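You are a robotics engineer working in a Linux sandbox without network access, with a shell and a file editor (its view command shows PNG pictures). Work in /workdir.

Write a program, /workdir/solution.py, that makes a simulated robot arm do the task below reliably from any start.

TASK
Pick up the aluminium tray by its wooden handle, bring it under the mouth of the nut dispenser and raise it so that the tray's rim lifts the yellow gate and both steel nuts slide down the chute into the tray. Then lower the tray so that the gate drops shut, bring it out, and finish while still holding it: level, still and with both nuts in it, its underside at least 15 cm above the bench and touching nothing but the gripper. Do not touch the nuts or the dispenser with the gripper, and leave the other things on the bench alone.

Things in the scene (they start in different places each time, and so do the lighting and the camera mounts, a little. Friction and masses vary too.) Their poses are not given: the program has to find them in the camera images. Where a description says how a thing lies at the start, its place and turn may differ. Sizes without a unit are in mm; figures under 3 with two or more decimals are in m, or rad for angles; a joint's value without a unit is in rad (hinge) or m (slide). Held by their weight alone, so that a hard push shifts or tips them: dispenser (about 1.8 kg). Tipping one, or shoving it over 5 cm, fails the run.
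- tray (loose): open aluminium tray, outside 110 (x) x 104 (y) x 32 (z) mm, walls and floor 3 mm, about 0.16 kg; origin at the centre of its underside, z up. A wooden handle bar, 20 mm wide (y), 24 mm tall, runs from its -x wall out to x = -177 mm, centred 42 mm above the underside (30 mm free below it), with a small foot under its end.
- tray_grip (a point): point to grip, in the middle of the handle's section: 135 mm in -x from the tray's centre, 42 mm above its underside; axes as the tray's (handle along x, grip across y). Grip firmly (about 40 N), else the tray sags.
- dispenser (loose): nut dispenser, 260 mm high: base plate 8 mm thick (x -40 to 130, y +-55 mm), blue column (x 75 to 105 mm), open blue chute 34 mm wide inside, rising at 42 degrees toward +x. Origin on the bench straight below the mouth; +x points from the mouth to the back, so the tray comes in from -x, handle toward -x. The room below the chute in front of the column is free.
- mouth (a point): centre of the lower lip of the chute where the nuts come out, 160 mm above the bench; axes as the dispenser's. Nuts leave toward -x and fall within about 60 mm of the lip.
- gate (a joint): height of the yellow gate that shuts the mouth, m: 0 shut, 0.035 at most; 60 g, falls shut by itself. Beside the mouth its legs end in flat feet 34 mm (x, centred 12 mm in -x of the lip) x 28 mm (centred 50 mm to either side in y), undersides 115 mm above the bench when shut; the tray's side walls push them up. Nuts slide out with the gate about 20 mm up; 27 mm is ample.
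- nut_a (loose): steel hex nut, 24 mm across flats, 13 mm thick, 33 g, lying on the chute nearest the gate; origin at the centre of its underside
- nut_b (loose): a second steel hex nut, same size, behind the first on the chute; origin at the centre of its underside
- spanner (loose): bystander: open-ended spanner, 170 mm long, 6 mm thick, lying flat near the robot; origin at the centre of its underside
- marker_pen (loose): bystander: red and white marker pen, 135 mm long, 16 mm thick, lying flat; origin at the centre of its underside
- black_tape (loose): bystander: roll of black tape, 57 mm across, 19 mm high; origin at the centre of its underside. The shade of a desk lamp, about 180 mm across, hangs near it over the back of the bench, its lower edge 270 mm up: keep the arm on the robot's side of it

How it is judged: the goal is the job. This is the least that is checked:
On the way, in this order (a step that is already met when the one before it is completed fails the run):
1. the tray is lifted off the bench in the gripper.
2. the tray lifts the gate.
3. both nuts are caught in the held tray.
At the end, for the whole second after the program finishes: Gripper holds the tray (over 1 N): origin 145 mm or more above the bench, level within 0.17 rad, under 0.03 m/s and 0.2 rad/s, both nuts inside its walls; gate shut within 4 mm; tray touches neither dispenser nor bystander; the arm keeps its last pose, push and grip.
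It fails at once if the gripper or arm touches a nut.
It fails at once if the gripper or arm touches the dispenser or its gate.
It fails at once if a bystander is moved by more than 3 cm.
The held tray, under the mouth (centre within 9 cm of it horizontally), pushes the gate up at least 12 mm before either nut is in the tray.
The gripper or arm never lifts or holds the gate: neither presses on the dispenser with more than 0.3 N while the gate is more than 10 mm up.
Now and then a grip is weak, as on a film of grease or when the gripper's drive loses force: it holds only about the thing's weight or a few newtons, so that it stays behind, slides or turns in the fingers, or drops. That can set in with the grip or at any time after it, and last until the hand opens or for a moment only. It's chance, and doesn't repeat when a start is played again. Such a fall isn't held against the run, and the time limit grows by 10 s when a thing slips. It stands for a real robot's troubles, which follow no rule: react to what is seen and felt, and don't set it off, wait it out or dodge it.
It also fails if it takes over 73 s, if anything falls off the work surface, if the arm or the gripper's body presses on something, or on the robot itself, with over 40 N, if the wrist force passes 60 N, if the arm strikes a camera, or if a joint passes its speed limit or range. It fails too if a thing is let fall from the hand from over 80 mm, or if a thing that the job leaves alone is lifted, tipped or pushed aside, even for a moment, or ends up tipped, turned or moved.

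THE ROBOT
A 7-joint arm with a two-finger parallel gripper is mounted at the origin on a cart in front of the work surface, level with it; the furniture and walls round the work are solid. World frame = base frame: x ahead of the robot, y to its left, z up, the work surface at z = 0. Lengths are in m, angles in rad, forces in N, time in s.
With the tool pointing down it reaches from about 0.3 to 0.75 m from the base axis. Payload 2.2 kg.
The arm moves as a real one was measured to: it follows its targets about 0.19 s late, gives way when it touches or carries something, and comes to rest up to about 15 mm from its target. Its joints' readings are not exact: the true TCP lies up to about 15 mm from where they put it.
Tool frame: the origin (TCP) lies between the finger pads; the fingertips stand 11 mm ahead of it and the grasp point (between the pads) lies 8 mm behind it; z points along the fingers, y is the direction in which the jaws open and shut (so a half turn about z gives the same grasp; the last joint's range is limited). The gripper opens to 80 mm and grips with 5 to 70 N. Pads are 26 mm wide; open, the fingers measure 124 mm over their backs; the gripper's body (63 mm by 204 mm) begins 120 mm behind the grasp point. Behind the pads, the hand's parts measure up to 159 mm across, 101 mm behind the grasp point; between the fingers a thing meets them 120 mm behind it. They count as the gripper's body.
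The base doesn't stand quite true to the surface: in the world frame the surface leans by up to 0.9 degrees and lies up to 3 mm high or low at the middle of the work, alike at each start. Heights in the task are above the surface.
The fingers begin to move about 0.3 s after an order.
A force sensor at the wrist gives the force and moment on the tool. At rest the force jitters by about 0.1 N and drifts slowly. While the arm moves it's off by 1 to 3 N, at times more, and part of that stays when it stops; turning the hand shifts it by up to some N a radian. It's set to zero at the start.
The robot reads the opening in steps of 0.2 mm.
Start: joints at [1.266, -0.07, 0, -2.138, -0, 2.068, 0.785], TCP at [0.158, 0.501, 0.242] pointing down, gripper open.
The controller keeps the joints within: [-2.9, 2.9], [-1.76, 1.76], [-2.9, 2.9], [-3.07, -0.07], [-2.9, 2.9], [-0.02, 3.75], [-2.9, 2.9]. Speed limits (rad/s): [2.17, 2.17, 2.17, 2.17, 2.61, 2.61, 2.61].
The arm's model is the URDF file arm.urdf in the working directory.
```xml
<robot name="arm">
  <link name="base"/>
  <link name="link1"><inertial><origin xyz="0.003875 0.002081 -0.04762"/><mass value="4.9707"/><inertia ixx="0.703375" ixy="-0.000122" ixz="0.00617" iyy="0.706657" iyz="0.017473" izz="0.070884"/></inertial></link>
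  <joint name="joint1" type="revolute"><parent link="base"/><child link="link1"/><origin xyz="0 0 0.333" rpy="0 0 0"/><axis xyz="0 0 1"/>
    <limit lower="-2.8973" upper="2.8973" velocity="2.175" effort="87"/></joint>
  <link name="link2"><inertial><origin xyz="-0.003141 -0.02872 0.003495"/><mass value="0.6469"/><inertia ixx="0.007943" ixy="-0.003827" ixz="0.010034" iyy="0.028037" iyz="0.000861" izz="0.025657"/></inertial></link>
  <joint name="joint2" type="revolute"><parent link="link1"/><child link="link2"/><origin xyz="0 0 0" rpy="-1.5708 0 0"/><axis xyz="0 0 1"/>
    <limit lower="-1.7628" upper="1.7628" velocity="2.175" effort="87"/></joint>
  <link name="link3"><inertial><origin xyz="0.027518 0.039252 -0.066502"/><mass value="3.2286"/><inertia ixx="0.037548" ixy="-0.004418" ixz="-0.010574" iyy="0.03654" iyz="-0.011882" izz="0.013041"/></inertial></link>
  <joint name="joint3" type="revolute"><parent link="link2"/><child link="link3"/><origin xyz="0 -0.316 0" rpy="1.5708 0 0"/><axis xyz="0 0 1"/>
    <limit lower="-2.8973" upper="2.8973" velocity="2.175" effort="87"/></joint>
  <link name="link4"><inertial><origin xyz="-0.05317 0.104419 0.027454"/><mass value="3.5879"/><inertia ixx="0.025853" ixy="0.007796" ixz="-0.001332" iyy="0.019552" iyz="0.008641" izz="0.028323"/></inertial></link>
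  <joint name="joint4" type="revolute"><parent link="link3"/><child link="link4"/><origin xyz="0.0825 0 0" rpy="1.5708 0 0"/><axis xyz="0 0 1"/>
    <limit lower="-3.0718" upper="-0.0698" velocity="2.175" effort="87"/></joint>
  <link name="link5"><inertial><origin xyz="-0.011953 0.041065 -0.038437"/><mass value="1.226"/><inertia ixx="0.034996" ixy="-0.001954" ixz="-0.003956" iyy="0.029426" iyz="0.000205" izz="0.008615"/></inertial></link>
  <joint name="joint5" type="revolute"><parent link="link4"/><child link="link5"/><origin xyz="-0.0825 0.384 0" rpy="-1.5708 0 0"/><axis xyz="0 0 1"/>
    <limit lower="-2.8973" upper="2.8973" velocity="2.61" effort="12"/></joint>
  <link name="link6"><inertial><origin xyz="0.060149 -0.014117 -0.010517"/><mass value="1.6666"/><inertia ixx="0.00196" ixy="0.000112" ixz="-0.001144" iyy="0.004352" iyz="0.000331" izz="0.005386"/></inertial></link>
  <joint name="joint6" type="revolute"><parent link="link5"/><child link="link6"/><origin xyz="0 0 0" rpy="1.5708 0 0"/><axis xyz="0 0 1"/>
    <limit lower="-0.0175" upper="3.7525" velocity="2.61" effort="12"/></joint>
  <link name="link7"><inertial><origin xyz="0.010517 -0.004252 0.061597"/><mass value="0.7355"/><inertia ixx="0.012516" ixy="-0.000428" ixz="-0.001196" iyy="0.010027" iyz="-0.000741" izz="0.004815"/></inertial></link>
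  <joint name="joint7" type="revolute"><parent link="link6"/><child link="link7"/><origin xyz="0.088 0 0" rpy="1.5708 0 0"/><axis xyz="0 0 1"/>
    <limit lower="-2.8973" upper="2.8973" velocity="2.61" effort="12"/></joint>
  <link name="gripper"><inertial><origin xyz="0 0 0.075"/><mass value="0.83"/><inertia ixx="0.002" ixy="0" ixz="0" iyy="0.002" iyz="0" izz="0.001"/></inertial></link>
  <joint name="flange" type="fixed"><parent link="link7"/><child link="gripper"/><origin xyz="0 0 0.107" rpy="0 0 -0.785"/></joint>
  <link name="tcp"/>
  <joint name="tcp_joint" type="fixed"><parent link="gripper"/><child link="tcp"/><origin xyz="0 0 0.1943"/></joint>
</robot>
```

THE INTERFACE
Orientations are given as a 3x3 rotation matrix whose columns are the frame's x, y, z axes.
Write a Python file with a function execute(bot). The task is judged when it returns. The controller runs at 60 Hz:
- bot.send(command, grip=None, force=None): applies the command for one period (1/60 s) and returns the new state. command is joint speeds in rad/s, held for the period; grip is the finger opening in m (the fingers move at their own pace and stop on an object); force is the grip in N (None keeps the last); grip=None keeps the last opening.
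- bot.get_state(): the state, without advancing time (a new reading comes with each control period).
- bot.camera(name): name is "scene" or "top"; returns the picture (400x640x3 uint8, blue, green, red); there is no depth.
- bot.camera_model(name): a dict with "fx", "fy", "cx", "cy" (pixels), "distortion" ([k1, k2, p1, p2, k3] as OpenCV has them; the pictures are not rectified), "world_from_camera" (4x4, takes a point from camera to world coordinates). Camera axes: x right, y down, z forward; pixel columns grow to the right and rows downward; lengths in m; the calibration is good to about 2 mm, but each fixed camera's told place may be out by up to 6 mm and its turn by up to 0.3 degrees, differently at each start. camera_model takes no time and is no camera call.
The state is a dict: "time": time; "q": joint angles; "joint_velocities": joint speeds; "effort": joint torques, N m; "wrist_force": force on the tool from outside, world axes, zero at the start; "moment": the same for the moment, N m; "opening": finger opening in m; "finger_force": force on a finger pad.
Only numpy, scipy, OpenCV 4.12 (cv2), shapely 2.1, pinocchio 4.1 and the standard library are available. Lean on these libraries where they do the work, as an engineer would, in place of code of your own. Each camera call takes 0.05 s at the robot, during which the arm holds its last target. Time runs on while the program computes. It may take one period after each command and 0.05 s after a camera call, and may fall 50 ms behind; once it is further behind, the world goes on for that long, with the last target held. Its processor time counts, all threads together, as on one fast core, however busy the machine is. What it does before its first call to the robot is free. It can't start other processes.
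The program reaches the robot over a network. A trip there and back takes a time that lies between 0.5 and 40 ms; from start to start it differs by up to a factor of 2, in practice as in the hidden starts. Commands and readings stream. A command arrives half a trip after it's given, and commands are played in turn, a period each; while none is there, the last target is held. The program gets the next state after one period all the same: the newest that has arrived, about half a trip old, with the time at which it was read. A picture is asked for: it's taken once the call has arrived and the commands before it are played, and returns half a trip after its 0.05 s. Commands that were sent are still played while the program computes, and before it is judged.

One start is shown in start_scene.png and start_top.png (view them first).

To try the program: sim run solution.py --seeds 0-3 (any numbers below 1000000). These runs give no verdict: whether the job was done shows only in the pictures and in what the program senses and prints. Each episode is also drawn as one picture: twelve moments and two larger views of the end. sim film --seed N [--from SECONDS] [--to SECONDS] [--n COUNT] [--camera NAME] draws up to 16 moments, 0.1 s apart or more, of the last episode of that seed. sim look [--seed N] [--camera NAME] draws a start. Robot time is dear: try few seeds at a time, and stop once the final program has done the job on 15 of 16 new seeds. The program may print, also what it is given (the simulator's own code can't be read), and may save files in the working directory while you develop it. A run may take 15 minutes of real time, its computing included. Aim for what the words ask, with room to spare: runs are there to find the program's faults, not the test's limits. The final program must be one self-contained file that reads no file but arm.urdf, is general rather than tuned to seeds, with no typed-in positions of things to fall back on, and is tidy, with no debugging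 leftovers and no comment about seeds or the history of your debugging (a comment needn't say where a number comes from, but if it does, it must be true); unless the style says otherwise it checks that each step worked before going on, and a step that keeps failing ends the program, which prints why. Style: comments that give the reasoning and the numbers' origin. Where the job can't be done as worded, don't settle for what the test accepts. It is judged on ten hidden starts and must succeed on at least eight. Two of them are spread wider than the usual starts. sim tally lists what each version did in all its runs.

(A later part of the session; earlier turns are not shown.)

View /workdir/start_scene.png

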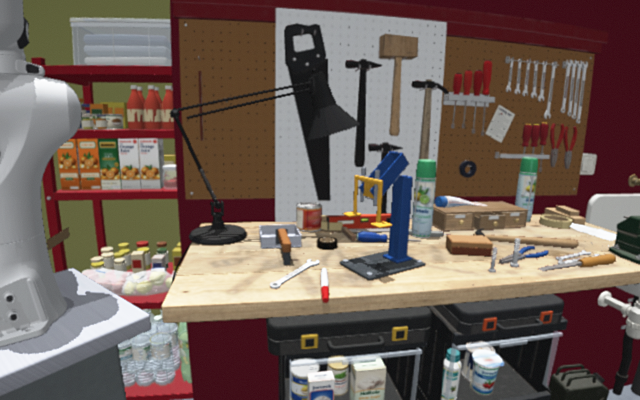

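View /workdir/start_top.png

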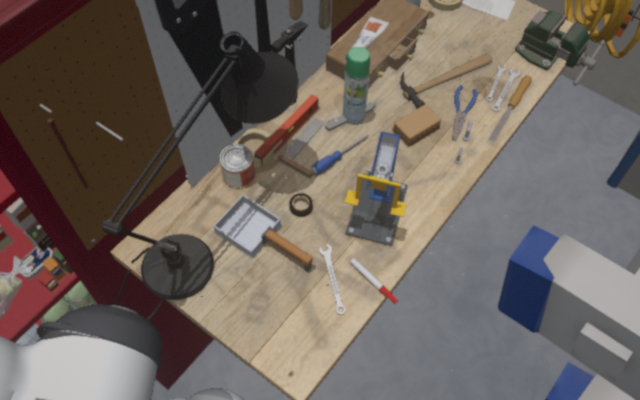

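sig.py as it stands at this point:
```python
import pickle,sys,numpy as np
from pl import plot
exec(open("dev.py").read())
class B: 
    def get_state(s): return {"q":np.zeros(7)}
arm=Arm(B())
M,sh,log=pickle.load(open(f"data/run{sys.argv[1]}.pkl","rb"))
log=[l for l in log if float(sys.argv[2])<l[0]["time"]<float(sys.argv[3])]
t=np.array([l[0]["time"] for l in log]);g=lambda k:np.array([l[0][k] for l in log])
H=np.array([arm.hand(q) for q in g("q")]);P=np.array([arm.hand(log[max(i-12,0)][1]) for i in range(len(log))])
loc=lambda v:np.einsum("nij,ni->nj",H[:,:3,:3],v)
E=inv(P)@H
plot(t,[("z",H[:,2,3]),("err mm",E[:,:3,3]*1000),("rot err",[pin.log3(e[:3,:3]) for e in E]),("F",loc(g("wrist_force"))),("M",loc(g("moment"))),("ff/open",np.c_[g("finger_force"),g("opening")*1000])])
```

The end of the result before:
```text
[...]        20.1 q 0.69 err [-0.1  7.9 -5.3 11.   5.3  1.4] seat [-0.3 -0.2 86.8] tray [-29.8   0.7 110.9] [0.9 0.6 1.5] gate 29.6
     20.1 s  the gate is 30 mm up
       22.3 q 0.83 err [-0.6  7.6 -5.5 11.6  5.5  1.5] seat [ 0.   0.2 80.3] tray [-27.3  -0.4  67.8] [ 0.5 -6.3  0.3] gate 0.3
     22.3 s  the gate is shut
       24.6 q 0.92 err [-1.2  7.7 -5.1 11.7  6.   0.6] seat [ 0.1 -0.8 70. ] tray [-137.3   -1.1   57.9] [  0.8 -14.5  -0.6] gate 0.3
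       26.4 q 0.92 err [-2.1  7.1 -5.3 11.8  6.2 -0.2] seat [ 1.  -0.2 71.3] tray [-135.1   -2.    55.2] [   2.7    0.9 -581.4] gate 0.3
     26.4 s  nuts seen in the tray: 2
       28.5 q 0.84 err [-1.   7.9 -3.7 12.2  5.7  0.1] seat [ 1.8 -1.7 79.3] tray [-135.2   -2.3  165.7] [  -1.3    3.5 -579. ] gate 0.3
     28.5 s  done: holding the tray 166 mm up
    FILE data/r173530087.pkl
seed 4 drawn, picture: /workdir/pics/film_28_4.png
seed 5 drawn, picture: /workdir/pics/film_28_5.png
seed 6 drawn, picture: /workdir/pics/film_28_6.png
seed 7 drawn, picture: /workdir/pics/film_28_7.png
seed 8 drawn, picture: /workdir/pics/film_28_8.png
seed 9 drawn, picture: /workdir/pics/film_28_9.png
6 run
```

```bash
cd /workdir; python3 sig.py 8 14 20; mv t.png a.png; python3 sig.py 5 31 35; mv t.png b.png; sim film --seed 8 --from 15 --to 19 --n 12 --camera scene
python3 - <<'E'
import pickle,cv2,numpy as np
M,sh,log=pickle.load(open("data/run8.pkl","rb"))
cv2.imwrite("t.png",np.vstack([np.hstack([cv2.resize(sh[i+k][1][130:330,220:480],None,fx=3,fy=3,interpolation=cv2.INTER_CUBIC) for k in(0,1)]) for i in(len(sh)-4,len(sh)-2)]))
E
```

View /workdir/a.png

View /workdir/b.png

View /workdir/t.png

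```text
picture: /workdir/pics/part_0_8.png
```

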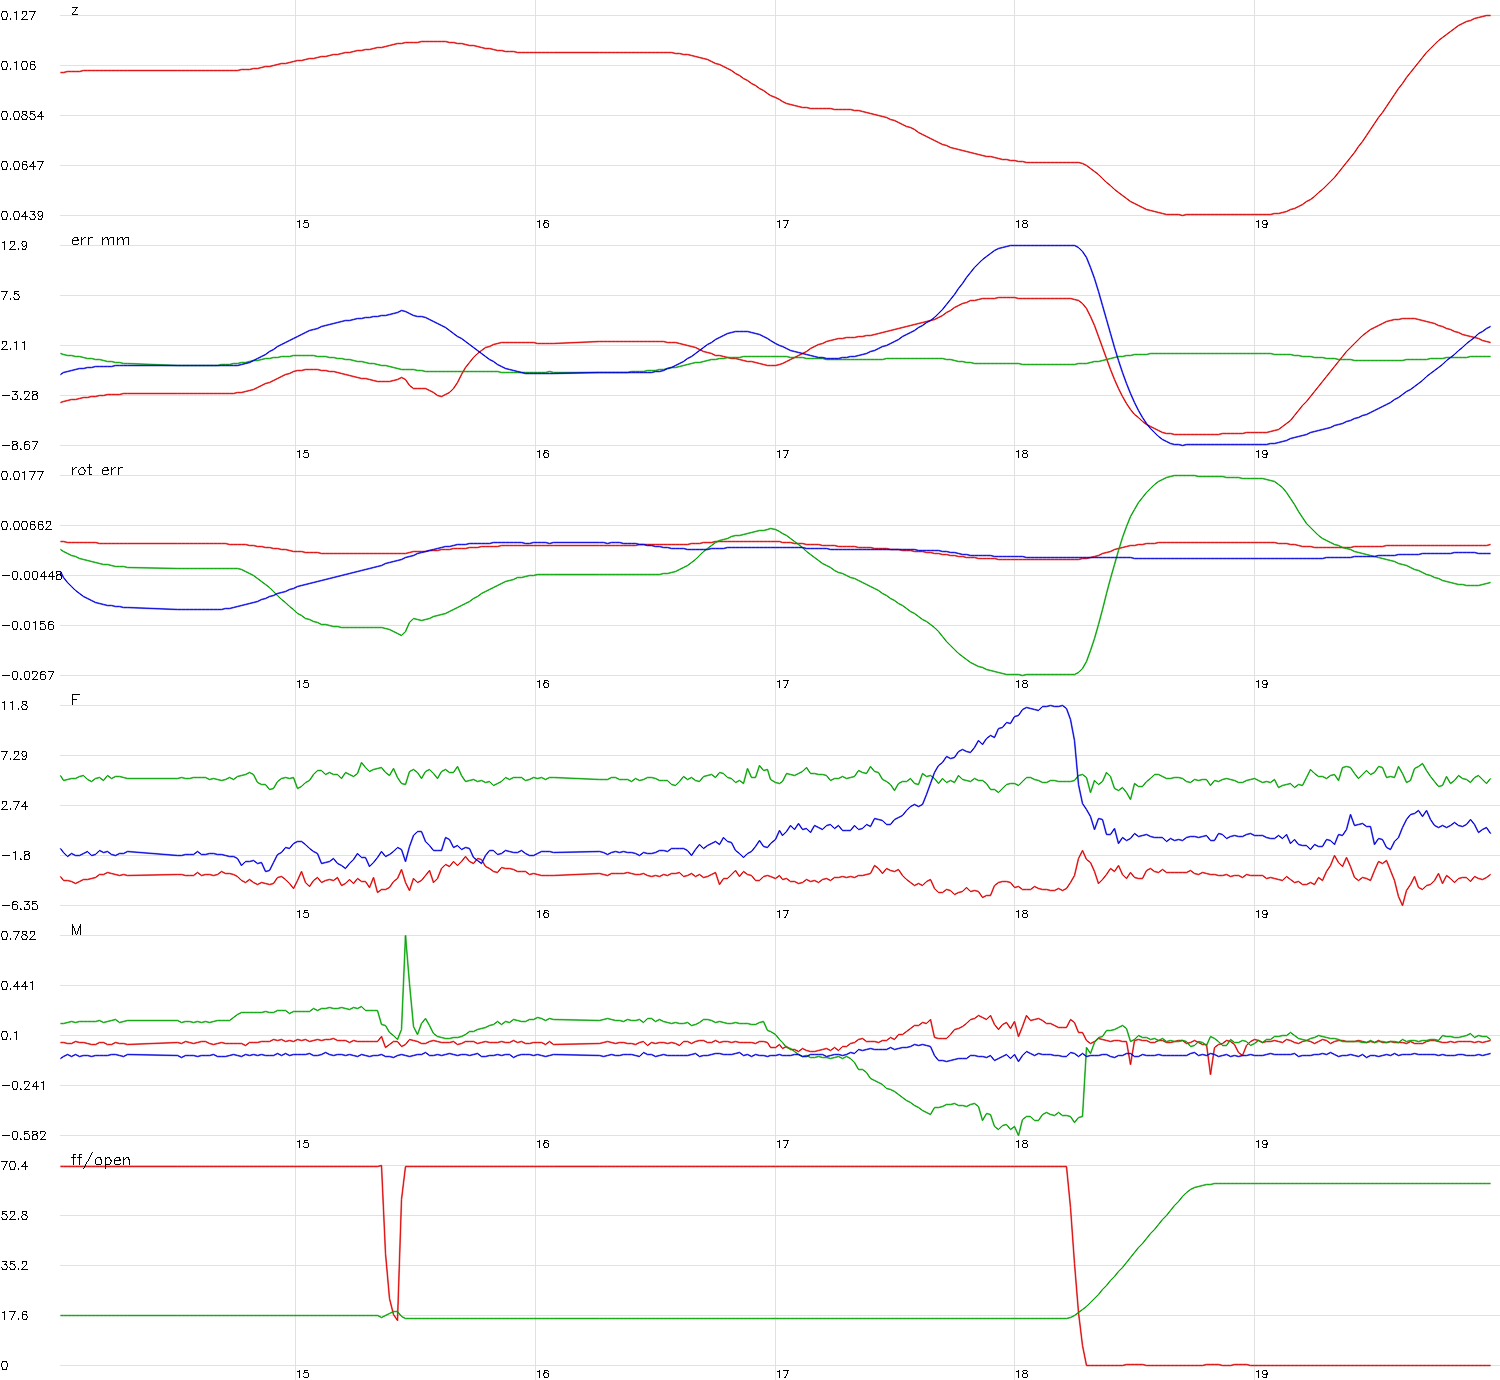

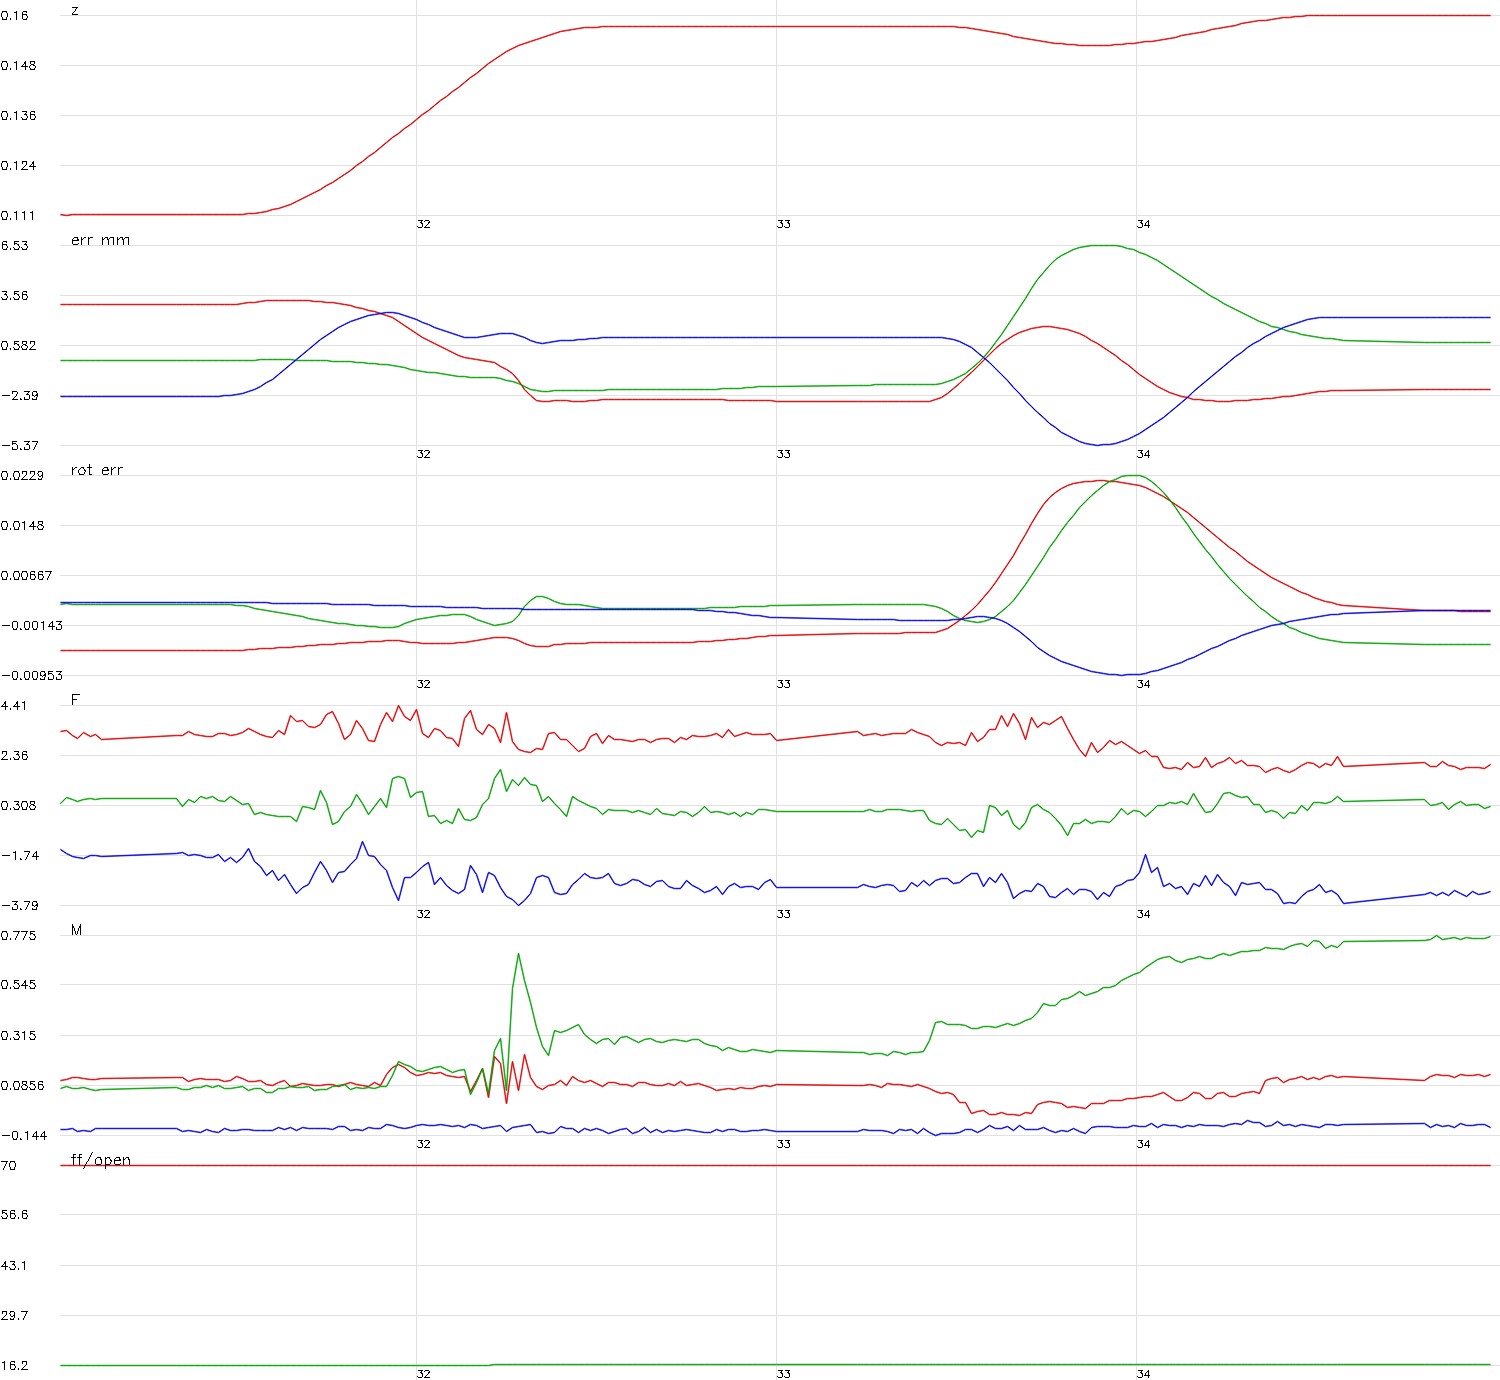

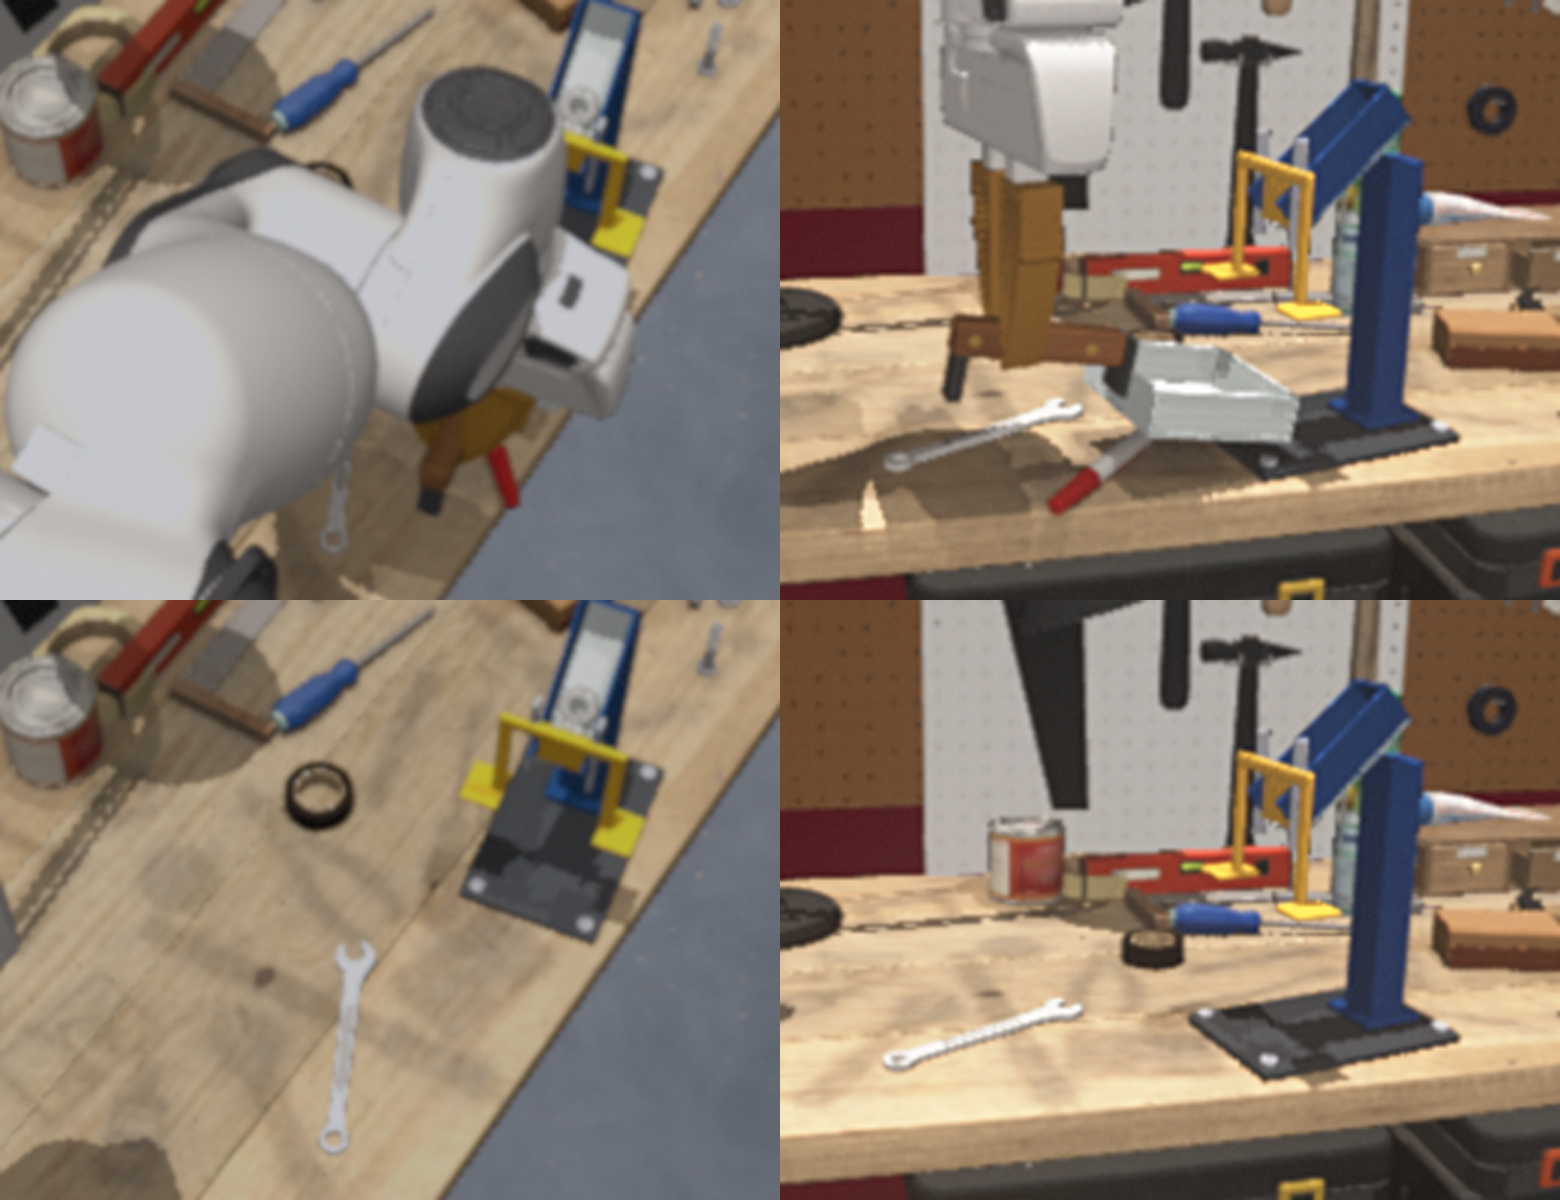

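View /workdir/pics/film_28_8.png

```bash
cd /workdir; python3 sig.py 5 8.5 12; sim tally
```

View /workdir/t.png

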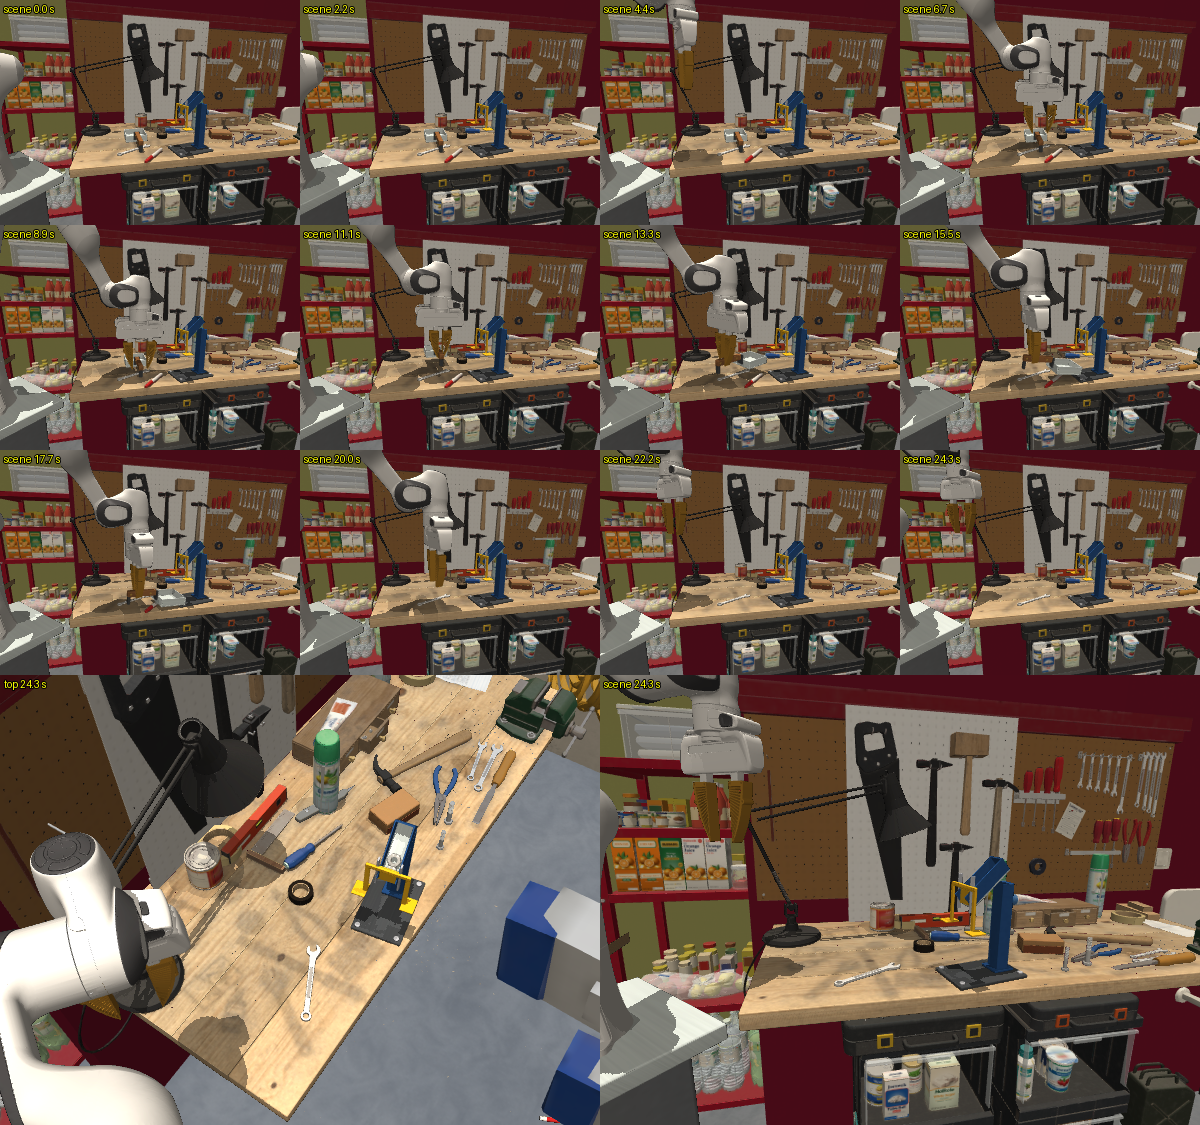

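```text
version 1, probe.py: 2 runs, on seeds 0-1; peak wrist force 0 N, highest fall 0 mm, largest shift of a thing to be left alone 0 mm
version 2, probe.py: 12 runs, on seeds 2-13; peak wrist force 0 N, highest fall 0 mm, largest shift of a thing to be left alone 0 mm
version 3, probe2.py: 2 runs, on seeds 0-1; peak wrist force 1 N, highest fall 0 mm, largest shift of a thing to be left alone 0 mm
version 4, dev.py: 2 runs, on seeds 0-1; peak wrist force 3 N, highest fall 36 mm, largest shift of a thing to be left alone 0 mm
version 5, dev.py: 4 runs, on seeds 0-3; peak wrist force 3 N, highest fall 32 mm, largest shift of a thing to be left alone 0 mm
version 6, dev.py: 6 runs, on seeds 4-9; peak wrist force 12 N, highest fall 924 mm, largest shift of a thing to be left alone 1176 mm
The program as it stands hasn't run.
```

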